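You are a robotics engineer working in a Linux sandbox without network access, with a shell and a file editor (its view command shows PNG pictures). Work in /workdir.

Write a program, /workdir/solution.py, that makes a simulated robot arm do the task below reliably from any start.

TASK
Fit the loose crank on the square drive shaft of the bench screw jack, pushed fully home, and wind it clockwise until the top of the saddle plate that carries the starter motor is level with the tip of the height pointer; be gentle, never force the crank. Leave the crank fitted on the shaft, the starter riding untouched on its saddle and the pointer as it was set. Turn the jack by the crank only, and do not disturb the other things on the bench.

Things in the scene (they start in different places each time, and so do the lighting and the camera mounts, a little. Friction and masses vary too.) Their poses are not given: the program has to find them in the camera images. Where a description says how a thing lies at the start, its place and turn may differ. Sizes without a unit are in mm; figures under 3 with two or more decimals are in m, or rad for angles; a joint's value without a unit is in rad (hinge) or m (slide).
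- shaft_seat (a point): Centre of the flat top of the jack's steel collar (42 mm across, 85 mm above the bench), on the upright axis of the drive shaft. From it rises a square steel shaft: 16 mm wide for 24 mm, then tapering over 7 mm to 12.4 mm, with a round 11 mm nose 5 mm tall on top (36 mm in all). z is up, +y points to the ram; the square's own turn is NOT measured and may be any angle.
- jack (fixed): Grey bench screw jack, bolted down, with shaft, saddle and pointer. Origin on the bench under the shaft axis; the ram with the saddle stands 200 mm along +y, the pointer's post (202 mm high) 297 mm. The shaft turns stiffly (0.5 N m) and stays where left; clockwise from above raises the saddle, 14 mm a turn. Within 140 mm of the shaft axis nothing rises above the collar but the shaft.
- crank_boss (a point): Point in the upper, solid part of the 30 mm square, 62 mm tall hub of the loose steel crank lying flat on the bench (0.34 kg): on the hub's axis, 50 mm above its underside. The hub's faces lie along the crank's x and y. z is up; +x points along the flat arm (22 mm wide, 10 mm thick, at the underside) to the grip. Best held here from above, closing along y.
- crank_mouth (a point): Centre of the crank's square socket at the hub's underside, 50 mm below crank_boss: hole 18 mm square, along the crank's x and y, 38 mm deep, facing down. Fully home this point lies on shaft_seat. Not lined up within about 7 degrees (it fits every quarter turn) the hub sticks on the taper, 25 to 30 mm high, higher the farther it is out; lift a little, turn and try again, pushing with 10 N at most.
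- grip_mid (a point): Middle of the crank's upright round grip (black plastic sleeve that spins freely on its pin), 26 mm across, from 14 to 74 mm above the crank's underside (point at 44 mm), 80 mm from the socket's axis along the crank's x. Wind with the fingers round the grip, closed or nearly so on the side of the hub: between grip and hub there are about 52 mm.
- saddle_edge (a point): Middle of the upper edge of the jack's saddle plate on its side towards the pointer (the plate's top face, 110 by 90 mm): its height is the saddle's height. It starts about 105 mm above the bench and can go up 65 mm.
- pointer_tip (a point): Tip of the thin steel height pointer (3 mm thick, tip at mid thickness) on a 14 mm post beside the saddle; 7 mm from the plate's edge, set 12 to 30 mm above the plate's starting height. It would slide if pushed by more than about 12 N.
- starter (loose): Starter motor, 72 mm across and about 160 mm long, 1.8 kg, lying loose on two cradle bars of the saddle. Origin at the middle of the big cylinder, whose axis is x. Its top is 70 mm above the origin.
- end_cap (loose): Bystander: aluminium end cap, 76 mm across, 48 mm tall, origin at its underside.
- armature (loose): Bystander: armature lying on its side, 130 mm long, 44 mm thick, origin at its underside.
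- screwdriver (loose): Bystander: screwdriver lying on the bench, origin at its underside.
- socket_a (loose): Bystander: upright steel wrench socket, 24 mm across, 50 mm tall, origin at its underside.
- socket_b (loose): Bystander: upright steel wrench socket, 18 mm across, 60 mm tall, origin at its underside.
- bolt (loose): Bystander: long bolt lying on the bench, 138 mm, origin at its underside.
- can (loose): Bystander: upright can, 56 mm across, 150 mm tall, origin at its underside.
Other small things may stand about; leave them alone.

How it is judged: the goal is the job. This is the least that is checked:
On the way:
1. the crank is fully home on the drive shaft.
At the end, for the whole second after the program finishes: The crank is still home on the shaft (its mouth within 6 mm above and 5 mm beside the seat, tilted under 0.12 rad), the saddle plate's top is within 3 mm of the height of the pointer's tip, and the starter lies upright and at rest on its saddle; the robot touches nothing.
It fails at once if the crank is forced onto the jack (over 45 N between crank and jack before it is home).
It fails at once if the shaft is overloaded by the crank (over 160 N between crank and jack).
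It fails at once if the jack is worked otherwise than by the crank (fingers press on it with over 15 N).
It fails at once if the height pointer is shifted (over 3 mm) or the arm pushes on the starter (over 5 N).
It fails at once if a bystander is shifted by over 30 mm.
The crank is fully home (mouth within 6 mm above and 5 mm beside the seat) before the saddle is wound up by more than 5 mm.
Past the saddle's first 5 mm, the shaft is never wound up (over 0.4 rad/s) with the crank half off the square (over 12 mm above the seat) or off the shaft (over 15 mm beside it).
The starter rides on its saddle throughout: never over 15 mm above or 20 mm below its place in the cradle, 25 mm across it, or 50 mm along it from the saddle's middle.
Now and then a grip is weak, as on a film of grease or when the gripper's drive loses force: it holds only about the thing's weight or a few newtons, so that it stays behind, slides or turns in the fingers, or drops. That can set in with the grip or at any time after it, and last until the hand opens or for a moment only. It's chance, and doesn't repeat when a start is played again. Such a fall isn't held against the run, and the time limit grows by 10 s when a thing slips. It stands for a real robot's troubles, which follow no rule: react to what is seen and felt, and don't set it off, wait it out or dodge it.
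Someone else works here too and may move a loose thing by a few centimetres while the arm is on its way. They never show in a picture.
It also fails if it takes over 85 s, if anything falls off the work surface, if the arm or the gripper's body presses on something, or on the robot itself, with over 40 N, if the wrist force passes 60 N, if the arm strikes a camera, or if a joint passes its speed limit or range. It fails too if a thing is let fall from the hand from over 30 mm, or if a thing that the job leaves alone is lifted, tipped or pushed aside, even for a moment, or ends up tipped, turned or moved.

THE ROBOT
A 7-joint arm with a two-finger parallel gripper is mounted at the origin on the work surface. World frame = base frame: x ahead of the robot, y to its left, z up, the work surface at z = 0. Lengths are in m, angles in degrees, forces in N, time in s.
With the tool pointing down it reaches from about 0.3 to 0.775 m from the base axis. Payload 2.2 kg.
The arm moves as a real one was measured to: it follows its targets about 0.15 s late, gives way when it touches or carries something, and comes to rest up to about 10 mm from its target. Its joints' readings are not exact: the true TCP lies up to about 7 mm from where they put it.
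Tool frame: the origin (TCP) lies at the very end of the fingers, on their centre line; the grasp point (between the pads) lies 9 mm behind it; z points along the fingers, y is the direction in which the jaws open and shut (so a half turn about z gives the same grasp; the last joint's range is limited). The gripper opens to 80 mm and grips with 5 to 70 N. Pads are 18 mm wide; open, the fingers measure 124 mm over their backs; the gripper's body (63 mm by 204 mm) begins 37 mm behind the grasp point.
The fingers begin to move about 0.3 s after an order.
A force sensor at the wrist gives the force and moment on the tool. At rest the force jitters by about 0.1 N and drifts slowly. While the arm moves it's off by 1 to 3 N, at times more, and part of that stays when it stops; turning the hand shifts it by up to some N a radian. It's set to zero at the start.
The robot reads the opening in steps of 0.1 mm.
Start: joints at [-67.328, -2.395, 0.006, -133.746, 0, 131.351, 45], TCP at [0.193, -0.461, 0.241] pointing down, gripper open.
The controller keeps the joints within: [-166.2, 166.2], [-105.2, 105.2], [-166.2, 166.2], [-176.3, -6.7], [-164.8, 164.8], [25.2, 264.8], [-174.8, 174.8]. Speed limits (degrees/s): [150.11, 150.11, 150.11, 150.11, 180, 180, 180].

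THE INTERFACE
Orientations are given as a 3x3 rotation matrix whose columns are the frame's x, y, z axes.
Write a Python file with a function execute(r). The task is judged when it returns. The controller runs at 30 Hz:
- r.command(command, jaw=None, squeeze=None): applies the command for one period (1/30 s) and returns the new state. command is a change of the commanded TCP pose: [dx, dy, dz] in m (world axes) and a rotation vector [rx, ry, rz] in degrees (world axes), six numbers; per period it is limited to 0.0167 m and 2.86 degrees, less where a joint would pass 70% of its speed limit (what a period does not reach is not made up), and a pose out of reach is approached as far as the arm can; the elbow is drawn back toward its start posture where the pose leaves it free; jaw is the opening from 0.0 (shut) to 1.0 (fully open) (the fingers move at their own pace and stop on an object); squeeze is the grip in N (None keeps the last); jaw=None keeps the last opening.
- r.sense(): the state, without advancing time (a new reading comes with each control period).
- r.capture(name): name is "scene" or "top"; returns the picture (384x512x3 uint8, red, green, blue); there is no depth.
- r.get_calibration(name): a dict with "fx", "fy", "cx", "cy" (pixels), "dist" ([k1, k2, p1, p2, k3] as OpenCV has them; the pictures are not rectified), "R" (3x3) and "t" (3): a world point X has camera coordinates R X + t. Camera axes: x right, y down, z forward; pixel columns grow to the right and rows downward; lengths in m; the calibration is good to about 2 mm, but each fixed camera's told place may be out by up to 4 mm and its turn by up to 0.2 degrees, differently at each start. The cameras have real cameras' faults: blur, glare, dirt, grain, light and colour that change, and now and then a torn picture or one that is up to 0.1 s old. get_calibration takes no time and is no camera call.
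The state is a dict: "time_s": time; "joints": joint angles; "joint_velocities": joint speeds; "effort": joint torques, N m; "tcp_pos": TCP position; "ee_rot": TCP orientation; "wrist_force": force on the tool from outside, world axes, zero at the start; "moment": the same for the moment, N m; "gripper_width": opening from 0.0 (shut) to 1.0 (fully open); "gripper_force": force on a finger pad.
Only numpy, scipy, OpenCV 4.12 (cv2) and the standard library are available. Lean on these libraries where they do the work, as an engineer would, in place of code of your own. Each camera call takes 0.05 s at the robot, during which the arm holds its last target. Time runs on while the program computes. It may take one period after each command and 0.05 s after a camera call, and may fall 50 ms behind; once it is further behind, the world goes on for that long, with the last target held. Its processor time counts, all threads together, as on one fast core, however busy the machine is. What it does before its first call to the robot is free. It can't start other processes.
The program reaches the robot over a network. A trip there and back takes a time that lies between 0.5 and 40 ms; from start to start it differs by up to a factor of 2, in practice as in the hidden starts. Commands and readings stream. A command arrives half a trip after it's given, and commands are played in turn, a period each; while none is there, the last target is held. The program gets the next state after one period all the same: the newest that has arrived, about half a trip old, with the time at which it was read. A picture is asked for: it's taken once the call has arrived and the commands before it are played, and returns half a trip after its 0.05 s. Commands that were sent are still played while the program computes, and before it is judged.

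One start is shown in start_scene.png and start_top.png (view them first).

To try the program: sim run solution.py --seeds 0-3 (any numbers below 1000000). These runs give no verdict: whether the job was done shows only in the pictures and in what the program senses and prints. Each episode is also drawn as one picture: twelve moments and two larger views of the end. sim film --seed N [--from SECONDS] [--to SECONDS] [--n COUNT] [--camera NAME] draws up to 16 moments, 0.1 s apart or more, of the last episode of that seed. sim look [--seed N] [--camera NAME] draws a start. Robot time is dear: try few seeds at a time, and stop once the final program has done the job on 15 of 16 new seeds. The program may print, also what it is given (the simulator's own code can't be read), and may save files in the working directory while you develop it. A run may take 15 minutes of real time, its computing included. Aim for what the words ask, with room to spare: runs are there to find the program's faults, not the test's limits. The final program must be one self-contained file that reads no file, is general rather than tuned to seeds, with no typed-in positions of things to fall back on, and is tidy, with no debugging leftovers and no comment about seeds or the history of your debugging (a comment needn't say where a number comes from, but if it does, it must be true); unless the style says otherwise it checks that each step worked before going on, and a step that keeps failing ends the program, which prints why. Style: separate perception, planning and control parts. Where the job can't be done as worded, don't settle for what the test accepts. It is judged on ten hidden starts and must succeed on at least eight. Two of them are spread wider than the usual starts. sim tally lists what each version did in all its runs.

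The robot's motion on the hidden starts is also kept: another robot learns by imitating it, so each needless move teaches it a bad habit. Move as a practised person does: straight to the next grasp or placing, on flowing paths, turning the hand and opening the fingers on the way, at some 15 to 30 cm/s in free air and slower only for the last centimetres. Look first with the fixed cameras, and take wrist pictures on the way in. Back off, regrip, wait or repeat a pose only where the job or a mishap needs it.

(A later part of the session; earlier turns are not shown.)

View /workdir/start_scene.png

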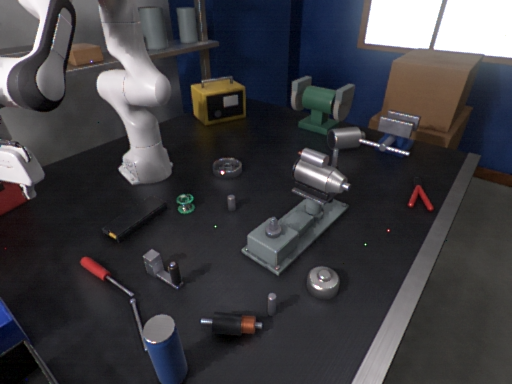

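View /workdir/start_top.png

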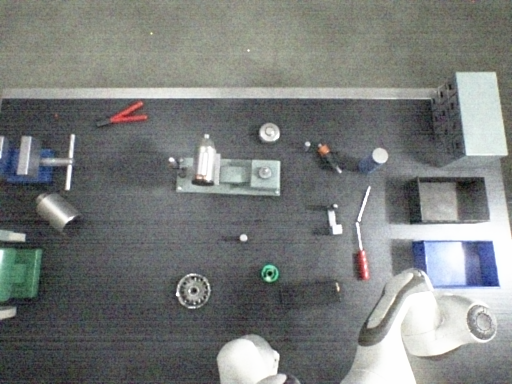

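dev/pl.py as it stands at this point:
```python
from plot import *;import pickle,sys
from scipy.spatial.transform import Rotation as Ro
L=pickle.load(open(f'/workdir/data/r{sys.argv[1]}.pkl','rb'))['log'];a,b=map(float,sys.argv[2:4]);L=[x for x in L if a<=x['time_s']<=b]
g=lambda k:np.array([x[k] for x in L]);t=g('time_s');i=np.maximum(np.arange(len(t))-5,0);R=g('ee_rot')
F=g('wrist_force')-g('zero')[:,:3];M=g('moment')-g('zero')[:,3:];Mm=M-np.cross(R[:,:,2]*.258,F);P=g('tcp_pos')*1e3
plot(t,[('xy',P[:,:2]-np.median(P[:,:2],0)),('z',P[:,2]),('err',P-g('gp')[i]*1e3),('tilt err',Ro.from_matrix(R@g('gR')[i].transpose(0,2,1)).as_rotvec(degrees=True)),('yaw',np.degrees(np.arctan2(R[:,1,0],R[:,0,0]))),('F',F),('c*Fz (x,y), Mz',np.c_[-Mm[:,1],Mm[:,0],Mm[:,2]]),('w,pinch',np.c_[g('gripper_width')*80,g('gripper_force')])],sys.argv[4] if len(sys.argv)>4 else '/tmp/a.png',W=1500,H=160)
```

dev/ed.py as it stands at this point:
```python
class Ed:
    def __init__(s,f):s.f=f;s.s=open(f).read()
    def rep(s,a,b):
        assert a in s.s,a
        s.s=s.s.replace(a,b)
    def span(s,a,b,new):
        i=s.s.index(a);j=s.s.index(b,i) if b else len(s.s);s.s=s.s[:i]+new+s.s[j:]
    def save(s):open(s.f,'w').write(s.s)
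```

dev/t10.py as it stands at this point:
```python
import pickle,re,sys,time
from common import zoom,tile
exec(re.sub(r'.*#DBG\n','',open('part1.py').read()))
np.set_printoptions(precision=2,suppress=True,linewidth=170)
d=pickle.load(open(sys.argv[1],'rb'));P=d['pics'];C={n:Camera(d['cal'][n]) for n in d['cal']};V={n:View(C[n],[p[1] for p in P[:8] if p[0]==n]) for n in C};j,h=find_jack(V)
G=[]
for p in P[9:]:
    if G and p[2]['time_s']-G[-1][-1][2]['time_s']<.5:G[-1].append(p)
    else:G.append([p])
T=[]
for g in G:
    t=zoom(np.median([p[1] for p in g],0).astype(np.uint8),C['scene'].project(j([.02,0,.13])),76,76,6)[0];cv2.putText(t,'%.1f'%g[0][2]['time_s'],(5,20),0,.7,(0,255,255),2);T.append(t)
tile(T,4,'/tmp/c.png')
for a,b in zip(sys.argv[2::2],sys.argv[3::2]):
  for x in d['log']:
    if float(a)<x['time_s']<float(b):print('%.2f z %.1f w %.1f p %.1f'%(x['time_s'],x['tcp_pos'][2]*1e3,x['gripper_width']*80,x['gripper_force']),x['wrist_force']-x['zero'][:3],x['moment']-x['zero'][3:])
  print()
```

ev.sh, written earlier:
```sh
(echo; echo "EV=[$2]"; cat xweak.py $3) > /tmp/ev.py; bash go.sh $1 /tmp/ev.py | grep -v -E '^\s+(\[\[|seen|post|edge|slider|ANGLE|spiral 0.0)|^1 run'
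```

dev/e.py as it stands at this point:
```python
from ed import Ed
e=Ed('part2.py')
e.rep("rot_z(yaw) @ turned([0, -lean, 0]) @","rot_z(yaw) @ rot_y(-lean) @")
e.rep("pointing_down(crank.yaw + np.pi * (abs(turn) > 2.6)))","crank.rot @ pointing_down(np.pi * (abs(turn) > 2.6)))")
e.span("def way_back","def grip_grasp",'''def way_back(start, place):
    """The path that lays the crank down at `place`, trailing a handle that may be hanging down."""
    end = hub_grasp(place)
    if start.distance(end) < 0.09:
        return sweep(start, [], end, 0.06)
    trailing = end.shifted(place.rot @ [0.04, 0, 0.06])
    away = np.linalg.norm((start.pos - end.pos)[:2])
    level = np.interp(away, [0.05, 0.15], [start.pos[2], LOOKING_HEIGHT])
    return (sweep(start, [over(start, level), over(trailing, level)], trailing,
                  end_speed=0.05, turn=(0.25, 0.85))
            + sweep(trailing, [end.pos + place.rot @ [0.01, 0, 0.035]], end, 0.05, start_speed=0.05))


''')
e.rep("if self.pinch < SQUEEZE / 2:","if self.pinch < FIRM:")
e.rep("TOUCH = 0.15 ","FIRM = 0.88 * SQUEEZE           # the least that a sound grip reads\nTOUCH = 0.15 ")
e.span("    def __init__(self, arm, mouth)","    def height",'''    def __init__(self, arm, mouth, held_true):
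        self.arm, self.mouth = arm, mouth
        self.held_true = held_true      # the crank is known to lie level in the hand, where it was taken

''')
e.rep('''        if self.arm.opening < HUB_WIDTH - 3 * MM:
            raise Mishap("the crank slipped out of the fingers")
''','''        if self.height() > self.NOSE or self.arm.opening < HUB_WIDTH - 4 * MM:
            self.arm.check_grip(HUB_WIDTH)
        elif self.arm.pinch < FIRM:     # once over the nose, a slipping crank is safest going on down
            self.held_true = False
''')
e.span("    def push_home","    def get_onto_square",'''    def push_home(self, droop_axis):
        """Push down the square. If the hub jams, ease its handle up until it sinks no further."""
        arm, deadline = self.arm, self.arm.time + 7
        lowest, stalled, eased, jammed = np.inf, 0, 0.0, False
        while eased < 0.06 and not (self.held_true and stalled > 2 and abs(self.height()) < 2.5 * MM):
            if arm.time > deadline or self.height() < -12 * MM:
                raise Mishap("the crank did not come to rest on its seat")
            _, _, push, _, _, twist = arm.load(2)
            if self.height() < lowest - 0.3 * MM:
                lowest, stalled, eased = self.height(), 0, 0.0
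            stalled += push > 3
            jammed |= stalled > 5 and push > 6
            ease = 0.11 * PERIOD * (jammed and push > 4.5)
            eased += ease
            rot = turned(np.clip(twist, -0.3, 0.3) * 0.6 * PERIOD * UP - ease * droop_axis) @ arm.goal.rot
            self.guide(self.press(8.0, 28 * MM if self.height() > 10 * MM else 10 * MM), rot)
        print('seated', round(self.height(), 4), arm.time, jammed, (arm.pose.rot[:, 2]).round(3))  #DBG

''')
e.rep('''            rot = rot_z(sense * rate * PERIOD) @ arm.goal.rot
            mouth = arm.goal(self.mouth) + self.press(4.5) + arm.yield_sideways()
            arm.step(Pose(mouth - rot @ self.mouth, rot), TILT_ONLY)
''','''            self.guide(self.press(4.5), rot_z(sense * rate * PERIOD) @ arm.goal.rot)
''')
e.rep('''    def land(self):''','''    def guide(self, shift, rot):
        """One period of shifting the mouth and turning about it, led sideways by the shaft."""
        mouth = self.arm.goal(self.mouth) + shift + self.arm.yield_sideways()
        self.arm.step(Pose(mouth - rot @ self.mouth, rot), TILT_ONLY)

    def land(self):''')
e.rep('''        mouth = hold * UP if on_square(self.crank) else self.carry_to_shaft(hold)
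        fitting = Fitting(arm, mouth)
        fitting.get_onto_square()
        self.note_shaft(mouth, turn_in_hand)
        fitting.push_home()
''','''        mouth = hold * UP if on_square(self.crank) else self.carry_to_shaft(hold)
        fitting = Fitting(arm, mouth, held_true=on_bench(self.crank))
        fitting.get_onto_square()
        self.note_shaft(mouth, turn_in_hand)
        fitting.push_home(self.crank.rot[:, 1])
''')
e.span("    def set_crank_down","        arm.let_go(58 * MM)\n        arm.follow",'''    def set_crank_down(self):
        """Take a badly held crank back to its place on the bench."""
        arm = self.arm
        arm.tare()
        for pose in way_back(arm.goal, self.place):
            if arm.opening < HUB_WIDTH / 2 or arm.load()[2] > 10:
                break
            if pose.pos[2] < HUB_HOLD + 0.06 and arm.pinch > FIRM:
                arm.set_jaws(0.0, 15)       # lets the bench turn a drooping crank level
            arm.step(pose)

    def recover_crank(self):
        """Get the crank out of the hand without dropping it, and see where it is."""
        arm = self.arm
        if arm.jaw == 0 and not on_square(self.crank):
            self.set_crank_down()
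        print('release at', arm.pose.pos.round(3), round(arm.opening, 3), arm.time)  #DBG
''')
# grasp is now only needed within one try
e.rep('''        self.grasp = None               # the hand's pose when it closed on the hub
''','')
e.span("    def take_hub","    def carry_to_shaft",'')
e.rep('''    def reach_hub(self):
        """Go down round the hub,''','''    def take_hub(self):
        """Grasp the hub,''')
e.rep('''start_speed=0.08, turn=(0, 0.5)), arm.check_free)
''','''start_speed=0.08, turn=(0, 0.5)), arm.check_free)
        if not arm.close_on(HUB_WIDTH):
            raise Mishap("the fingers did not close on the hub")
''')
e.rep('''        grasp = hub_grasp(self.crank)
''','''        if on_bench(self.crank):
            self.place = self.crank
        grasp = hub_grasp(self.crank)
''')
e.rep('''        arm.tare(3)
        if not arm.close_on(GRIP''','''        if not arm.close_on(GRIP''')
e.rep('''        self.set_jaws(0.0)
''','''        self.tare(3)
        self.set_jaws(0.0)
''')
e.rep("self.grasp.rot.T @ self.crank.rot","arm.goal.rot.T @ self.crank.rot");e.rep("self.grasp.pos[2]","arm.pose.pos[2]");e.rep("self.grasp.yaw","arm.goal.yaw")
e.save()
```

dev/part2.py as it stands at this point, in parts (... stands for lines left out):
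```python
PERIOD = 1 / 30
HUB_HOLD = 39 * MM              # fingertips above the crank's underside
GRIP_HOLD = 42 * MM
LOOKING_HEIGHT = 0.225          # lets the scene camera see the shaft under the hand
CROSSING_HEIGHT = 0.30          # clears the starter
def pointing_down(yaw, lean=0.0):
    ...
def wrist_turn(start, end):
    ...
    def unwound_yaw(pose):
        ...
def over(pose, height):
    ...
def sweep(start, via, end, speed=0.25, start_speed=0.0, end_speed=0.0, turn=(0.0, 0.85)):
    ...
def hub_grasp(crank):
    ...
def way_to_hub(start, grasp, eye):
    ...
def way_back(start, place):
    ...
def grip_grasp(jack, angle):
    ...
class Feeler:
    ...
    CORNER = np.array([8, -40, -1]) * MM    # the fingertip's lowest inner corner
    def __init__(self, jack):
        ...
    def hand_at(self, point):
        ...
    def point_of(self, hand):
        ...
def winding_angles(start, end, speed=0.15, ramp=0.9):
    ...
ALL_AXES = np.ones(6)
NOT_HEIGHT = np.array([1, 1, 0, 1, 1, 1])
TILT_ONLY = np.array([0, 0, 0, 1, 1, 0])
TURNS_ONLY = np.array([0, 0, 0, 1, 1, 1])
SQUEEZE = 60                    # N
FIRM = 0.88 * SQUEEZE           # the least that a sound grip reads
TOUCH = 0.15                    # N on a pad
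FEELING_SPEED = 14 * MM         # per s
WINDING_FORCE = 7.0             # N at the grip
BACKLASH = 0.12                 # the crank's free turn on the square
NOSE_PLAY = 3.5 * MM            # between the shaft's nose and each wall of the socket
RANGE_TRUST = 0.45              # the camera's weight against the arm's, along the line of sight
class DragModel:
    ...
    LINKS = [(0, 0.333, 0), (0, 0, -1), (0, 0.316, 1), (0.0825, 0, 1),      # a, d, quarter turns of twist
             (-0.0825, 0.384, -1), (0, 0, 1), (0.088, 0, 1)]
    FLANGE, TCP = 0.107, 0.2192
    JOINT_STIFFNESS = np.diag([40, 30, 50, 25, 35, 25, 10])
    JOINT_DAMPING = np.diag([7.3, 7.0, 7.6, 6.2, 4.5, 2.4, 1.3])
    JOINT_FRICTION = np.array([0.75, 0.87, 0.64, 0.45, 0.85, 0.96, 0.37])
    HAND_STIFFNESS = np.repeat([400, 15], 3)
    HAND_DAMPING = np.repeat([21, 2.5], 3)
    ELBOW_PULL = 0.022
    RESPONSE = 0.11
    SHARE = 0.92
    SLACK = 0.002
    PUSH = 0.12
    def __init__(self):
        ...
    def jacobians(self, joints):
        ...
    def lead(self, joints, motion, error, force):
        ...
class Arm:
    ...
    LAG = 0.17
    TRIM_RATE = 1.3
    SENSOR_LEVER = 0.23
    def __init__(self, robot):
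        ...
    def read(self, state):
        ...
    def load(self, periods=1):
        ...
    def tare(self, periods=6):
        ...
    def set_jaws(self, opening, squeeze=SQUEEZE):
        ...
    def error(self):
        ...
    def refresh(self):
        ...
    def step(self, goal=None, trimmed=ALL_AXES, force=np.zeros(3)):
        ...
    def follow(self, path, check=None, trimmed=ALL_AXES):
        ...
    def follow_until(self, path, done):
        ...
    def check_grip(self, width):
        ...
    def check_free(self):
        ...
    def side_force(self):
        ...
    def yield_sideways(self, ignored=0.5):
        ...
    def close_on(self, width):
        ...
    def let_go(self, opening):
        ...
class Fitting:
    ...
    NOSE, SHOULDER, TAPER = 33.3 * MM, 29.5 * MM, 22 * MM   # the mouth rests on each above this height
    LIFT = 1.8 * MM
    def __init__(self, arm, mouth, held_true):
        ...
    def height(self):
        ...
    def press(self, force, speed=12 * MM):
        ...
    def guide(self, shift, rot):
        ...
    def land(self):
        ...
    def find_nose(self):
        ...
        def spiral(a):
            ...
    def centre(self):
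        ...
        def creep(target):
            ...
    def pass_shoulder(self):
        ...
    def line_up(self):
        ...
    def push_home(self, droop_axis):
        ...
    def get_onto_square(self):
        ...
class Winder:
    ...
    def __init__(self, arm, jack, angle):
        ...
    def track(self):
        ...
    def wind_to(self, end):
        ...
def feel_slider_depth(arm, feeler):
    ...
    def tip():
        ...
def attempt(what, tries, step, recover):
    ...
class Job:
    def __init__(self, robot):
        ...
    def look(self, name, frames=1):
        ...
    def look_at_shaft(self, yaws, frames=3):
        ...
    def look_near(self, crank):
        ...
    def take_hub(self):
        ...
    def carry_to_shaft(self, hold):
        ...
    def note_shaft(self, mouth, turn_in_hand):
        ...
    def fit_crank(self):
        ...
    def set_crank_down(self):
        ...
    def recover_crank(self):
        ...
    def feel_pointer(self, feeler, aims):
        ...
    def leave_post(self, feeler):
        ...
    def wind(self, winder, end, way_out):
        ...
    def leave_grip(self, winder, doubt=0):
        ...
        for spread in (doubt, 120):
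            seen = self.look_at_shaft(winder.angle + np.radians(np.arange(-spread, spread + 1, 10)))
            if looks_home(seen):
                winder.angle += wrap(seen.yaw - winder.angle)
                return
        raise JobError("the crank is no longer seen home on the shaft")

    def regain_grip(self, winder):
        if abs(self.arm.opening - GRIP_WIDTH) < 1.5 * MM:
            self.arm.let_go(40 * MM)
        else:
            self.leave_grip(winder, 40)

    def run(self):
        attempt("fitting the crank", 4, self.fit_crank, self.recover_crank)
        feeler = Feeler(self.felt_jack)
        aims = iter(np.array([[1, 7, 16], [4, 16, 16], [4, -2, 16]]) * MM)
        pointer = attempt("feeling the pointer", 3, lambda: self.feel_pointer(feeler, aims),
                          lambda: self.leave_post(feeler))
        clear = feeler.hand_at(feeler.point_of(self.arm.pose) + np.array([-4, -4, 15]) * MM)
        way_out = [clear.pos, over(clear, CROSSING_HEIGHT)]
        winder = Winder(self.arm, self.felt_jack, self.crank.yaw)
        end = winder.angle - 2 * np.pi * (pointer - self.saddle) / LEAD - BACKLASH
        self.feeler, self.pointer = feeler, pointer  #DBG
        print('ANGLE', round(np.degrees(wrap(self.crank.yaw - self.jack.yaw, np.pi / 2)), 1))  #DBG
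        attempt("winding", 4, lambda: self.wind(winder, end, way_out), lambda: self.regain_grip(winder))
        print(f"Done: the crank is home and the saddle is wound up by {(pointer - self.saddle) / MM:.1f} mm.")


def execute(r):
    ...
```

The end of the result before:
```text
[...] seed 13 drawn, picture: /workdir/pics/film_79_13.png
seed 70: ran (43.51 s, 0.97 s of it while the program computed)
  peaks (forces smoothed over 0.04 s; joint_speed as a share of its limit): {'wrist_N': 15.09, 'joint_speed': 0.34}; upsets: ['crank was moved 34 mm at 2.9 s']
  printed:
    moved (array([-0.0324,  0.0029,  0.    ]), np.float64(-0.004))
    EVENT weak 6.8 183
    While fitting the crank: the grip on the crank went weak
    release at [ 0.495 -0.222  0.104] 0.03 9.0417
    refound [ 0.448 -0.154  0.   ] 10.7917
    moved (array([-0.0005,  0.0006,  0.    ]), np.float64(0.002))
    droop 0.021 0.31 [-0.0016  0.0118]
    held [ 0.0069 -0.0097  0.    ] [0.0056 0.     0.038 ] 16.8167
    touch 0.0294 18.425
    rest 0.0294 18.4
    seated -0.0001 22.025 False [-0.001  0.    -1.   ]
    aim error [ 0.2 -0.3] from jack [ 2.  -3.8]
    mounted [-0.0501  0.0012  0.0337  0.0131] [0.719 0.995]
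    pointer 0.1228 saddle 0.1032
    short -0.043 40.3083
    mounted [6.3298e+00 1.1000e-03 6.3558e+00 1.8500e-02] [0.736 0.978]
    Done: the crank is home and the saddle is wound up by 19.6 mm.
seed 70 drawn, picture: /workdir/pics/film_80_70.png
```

```bash
cd /workdir && sim film --seed 70 --from 6.8 --to 10 --n 12; cd dev; python3 pl.py 13 34.5 41 /tmp/a.png;  python3 pl.py 70 6.5 10.5 /tmp/b.png
```

View /tmp/a.png

```text
picture: /workdir/pics/part_4_70.png
```

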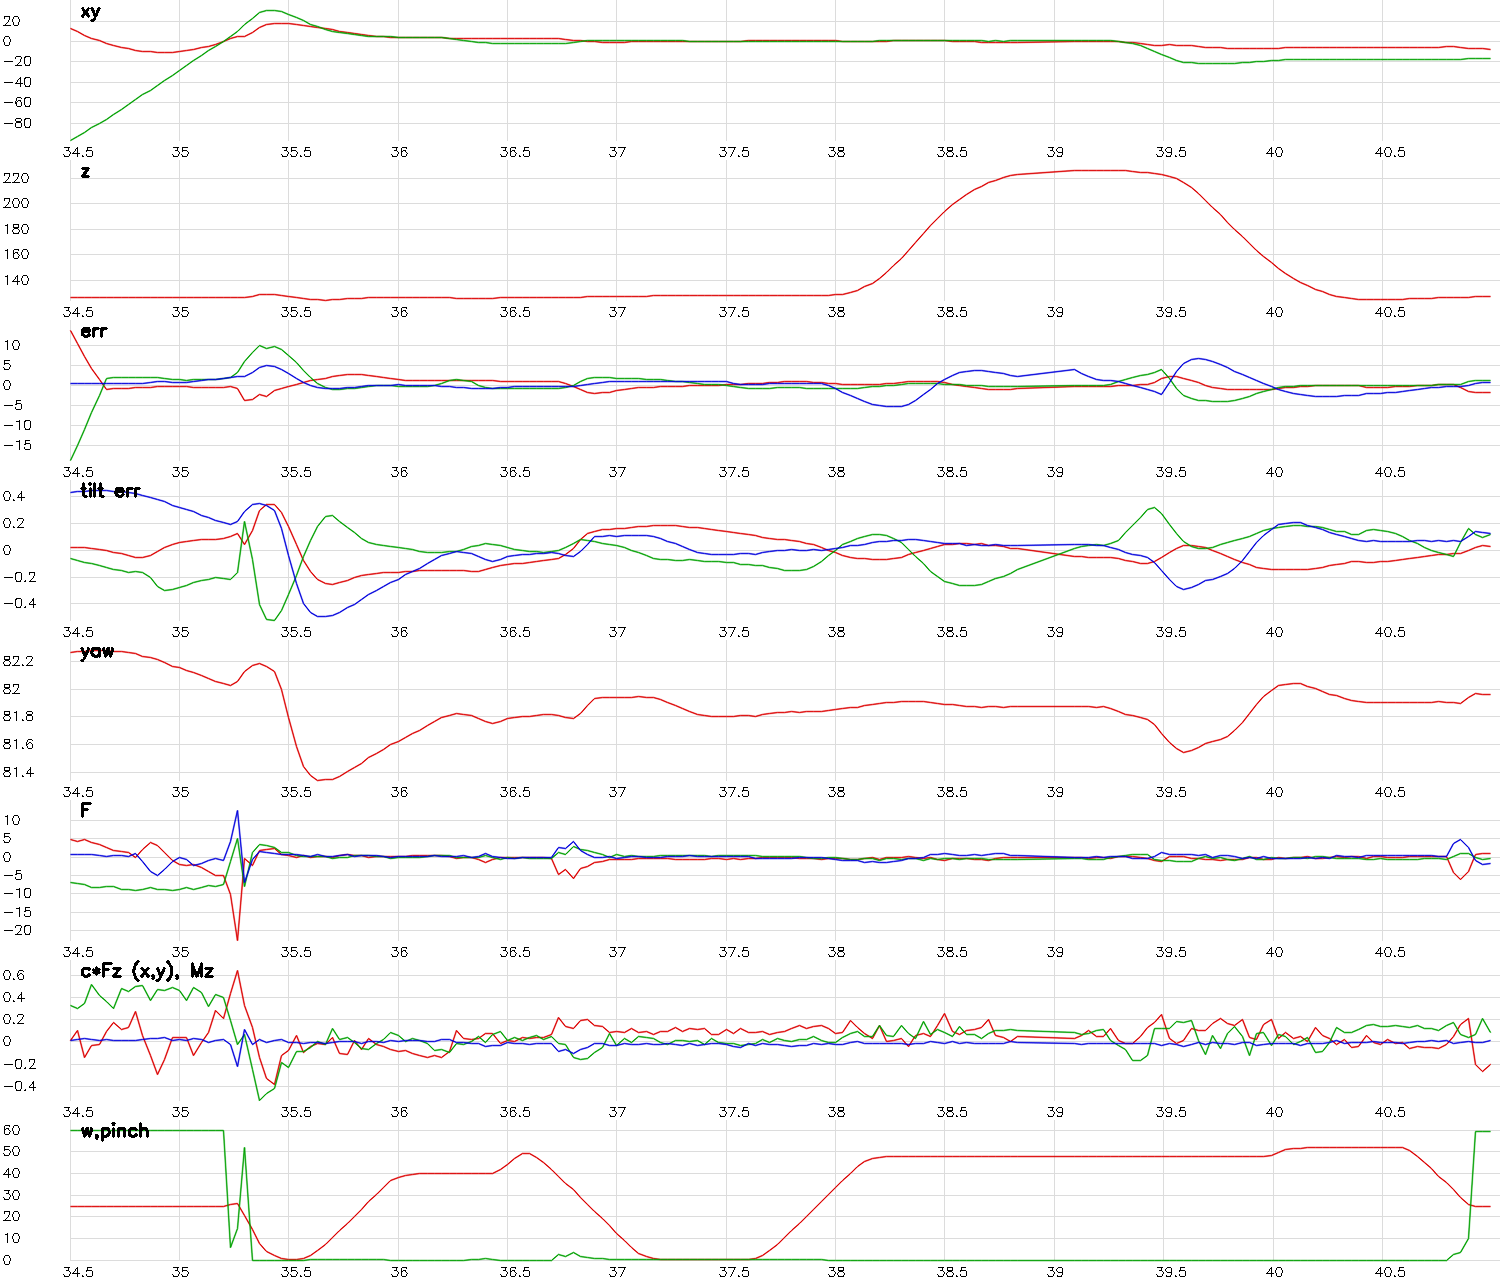

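View /workdir/pics/part_4_70.png

View /tmp/b.png

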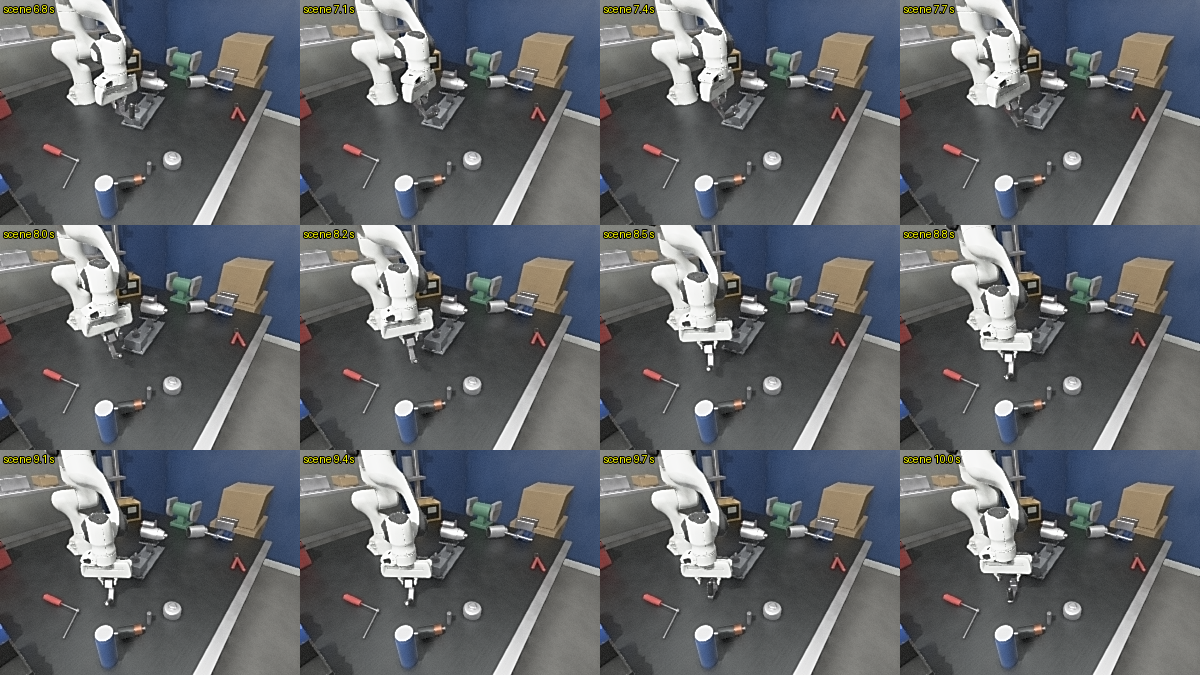

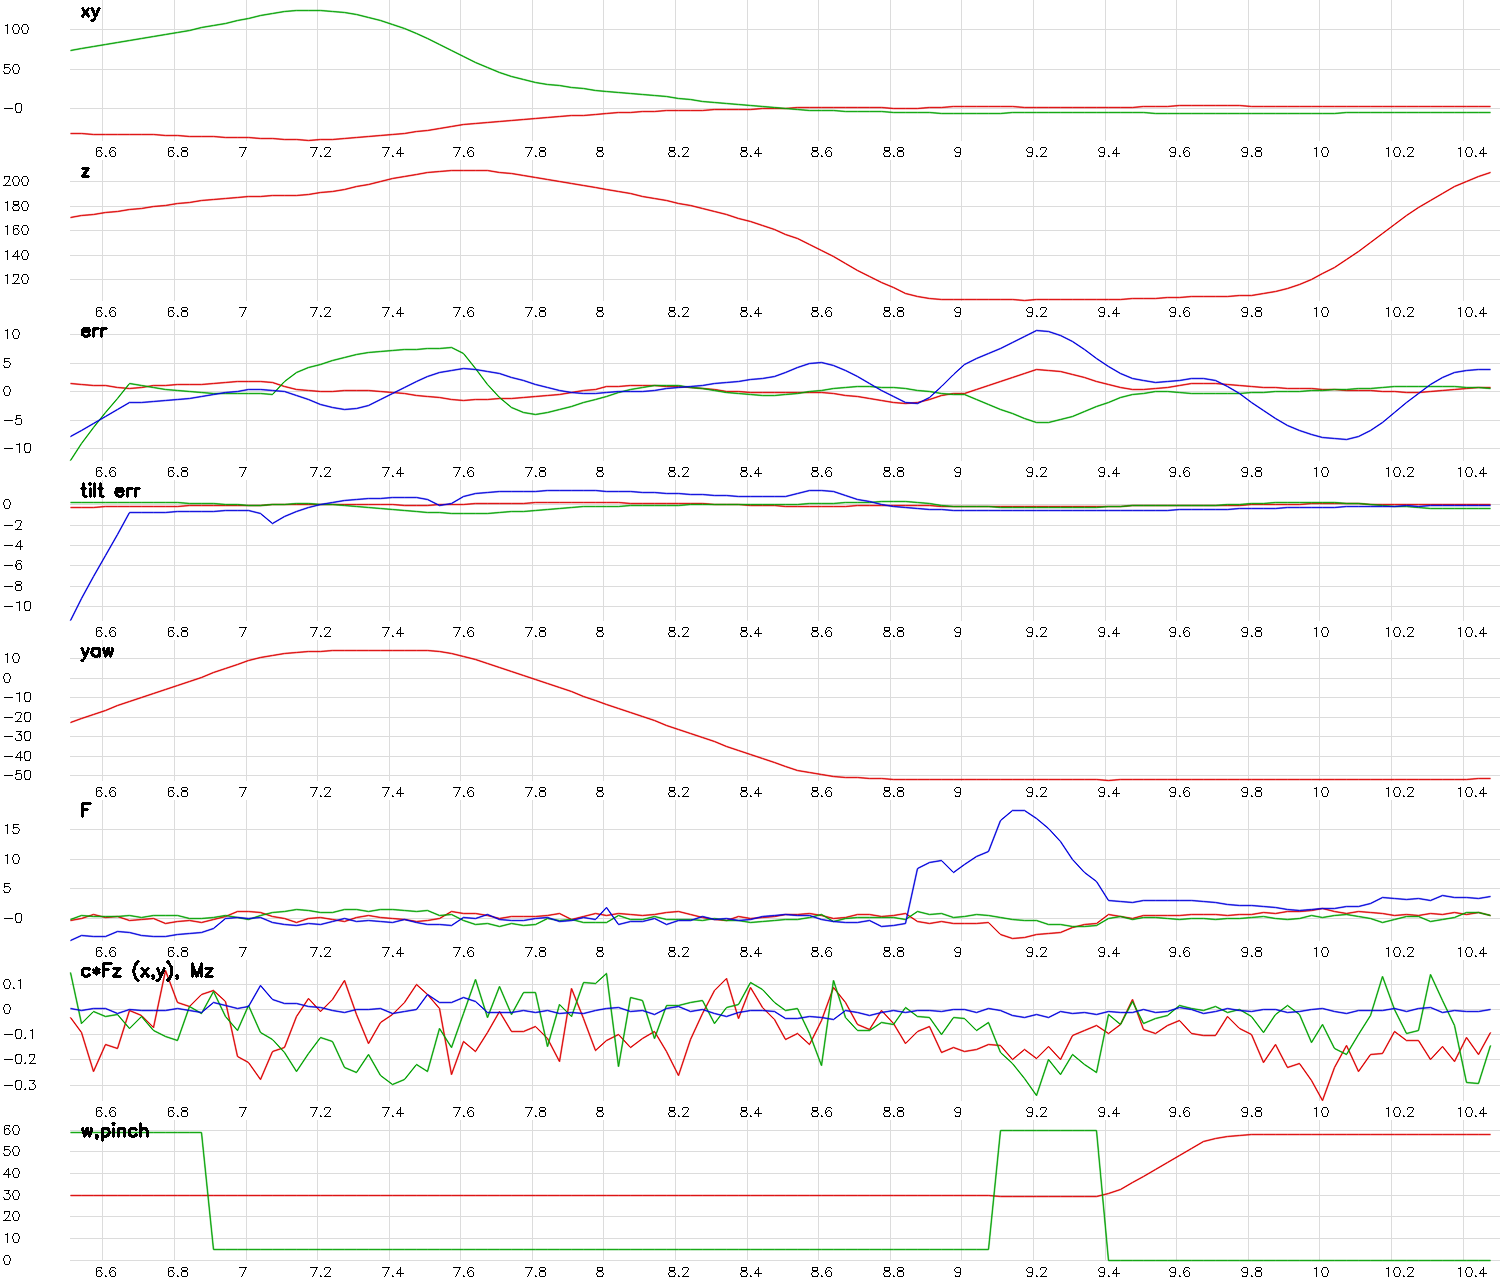

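```bash
cd /workdir/dev && cat > e.py <<'E'
from ed import Ed
e=Ed('part2.py')
e.span("def way_back","def grip_grasp",'''def way_back(start, place):
    """The path that lowers the crank at `place`, with room for a handle that may be hanging down."""
    end = hub_grasp(place)
    if start.distance(end) < 0.1:
        return sweep(start, [], end, 0.06)
    end = end.shifted(0.02 * place.rot[:, 0])
    above = end.shifted(0.08 * UP)
    away = np.linalg.norm((start.pos - end.pos)[:2])
    level = np.interp(away, [0.05, 0.15], [start.pos[2], LOOKING_HEIGHT])
    via = [over(start, level), over(above, level)]
    return (sweep(start, via, above, end_speed=0.05, turn=(0.25, 0.85))
            + sweep(above, [], end, 0.05, start_speed=0.05))


def swing_down(start, touch, place):
    """With the handle's end on the bench at hand pose `touch`, the arc that brings the hub down."""
    back = (touch.pos[2] - HUB_HOLD) * place.rot[:, 0]
    end = Pose(over(touch, HUB_HOLD + 3 * MM) - back, start.rot)
    return sweep(start, [touch.pos - 0.2 * back, touch.pos - 0.8 * back], end, 0.07)


''')
e.span("        arm.tare()\n        for pose in way_back","    def recover_crank",'''
        def stopped_by(force):
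            return arm.opening < HUB_WIDTH / 2 or arm.load(2)[2] > force

        arm.follow_until(way_back(arm.goal, self.place),
                         lambda: stopped_by(3.5 if arm.pose.pos[2] < HUB_HOLD + 0.085 else 20))
        print('touchdown', arm.pose.pos.round(3), arm.time)  #DBG
        if arm.opening > HUB_WIDTH / 2 and arm.pose.pos[2] > HUB_HOLD + 10 * MM:
            if arm.pinch > FIRM:
                arm.set_jaws(0.0, 15)       # lets the bench turn the crank level in the fingers
            arm.follow_until(swing_down(arm.goal, arm.pose, self.place), lambda: stopped_by(16))

''')
e.span("    def regain_grip","    def run(self):\n        attempt","")
e.rep("lambda: self.regain_grip(winder)","lambda: self.leave_grip(winder, 40)")
e.save()
E
python3 e.py; bash ev.sh 73 "('t>1.6','weak',999),('t>4 and z<145',33,999)"; bash ev.sh 98 "('t>.4',32,999),('t>2',35,8)"
```

```text
seed 73: ran (40.09 s, 1.74 s of it while the program computed)
  peaks (forces smoothed over 0.04 s; joint_speed as a share of its limit): {'wrist_N': 12.25, 'joint_speed': 0.34}
  printed:
    moved (array([-0.0006,  0.0023,  0.    ]), np.float64(-0.005))
    EVENT weak 7.5 188
    While fitting the crank: the grip on the crank went weak
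    touchdown [ 0.499 -0.285  0.089] 10.175
    release at [ 0.455 -0.31   0.047] 0.03 11.575
    refound [ 0.454 -0.305  0.   ] 13.5583
    moved (array([0., 0., 0.]), np.float64(-0.002))
    droop 0.002 0.39 [ 0.0001 -0.0032]
    held [-0.002   0.0025  0.    ] [-0.003   0.      0.0382] 19.0083
    touch 0.0299 20.4667
    rest 0.0298 20.5
    centred 22.7
    rest 0.0291 23.2
    EVENT 33 25.2 145
    While fitting the crank: the crank did not come to rest on its seat
    release at [0.474 0.011 0.111] 0.033 29.3333
    mounted [1.9252 0.0043 1.9623 0.0125] [0.929 1.079]
    refound [0.471 0.008 0.089] 31.7333
    moved None
    While fitting the crank: the fingers did not close on the hub
    release at [0.472 0.009 0.128] 0.039 34.175
    mounted [2.3138 0.004  1.5656 0.0123] [0.922 0.958]
    refound [0.471 0.008 0.089] 36.5
    moved None
    While fitting the crank: the fingers did not close on the hub
    Stopped: fitting the crank failed 4 times, last because the fingers did not close on the hub.
seed 73 drawn, picture: /workdir/pics/film_81_73.png
seed 98: ran (18.03 s, 1.63 s of it while the program computed)
  peaks (forces smoothed over 0.04 s; joint_speed as a share of its limit): {'wrist_N': 16.6, 'joint_speed': 0.3}; upsets: ['crank was moved 30 mm at 3.3 s']
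  printed:
    moved (array([0.0274, 0.0113, 0.    ]), np.float64(0.006))
    EVENT 32 6.2 40
    While fitting the crank: the grip on the crank went weak
    touchdown [ 0.409 -0.164  0.063] 6.8333
    release at [ 0.409 -0.166  0.063] 0.032 6.8667
    refound [ 0.389 -0.168  0.   ] 8.7833
    moved (array([0.0003, 0.0001, 0.    ]), np.float64(-0.005))
    EVENT 35 13.3 186
    While fitting the crank: the grip on the crank went weak
    touchdown [0.472 0.088 0.226] 14.2083
    release at [0.472 0.088 0.226] 0.013 14.2083
    mounted [1.9498 0.0041 1.7335 0.0186] [1.671 1.801]
    refound None 16.4667
    Stopped: the crank is neither on the shaft nor lying flat on the bench.
seed 98 drawn, picture: /workdir/pics/film_82_98.png
```

```bash
cd /workdir/dev; cp ../data/r73.pkl ../data/k/c73.pkl; cp ../data/r98.pkl ../data/k/c98.pkl; python3 t10.py ../data/r73.pkl; python3 -c "
import pickle,cv2
P=pickle.load(open('../data/r98.pkl','rb'))['pics'];cv2.imwrite('/tmp/a.png',cv2.resize(P[-1][1][:,:,::-1],None,fx=2.5,fy=2.5))"
```

View /tmp/c.png

View /tmp/a.png

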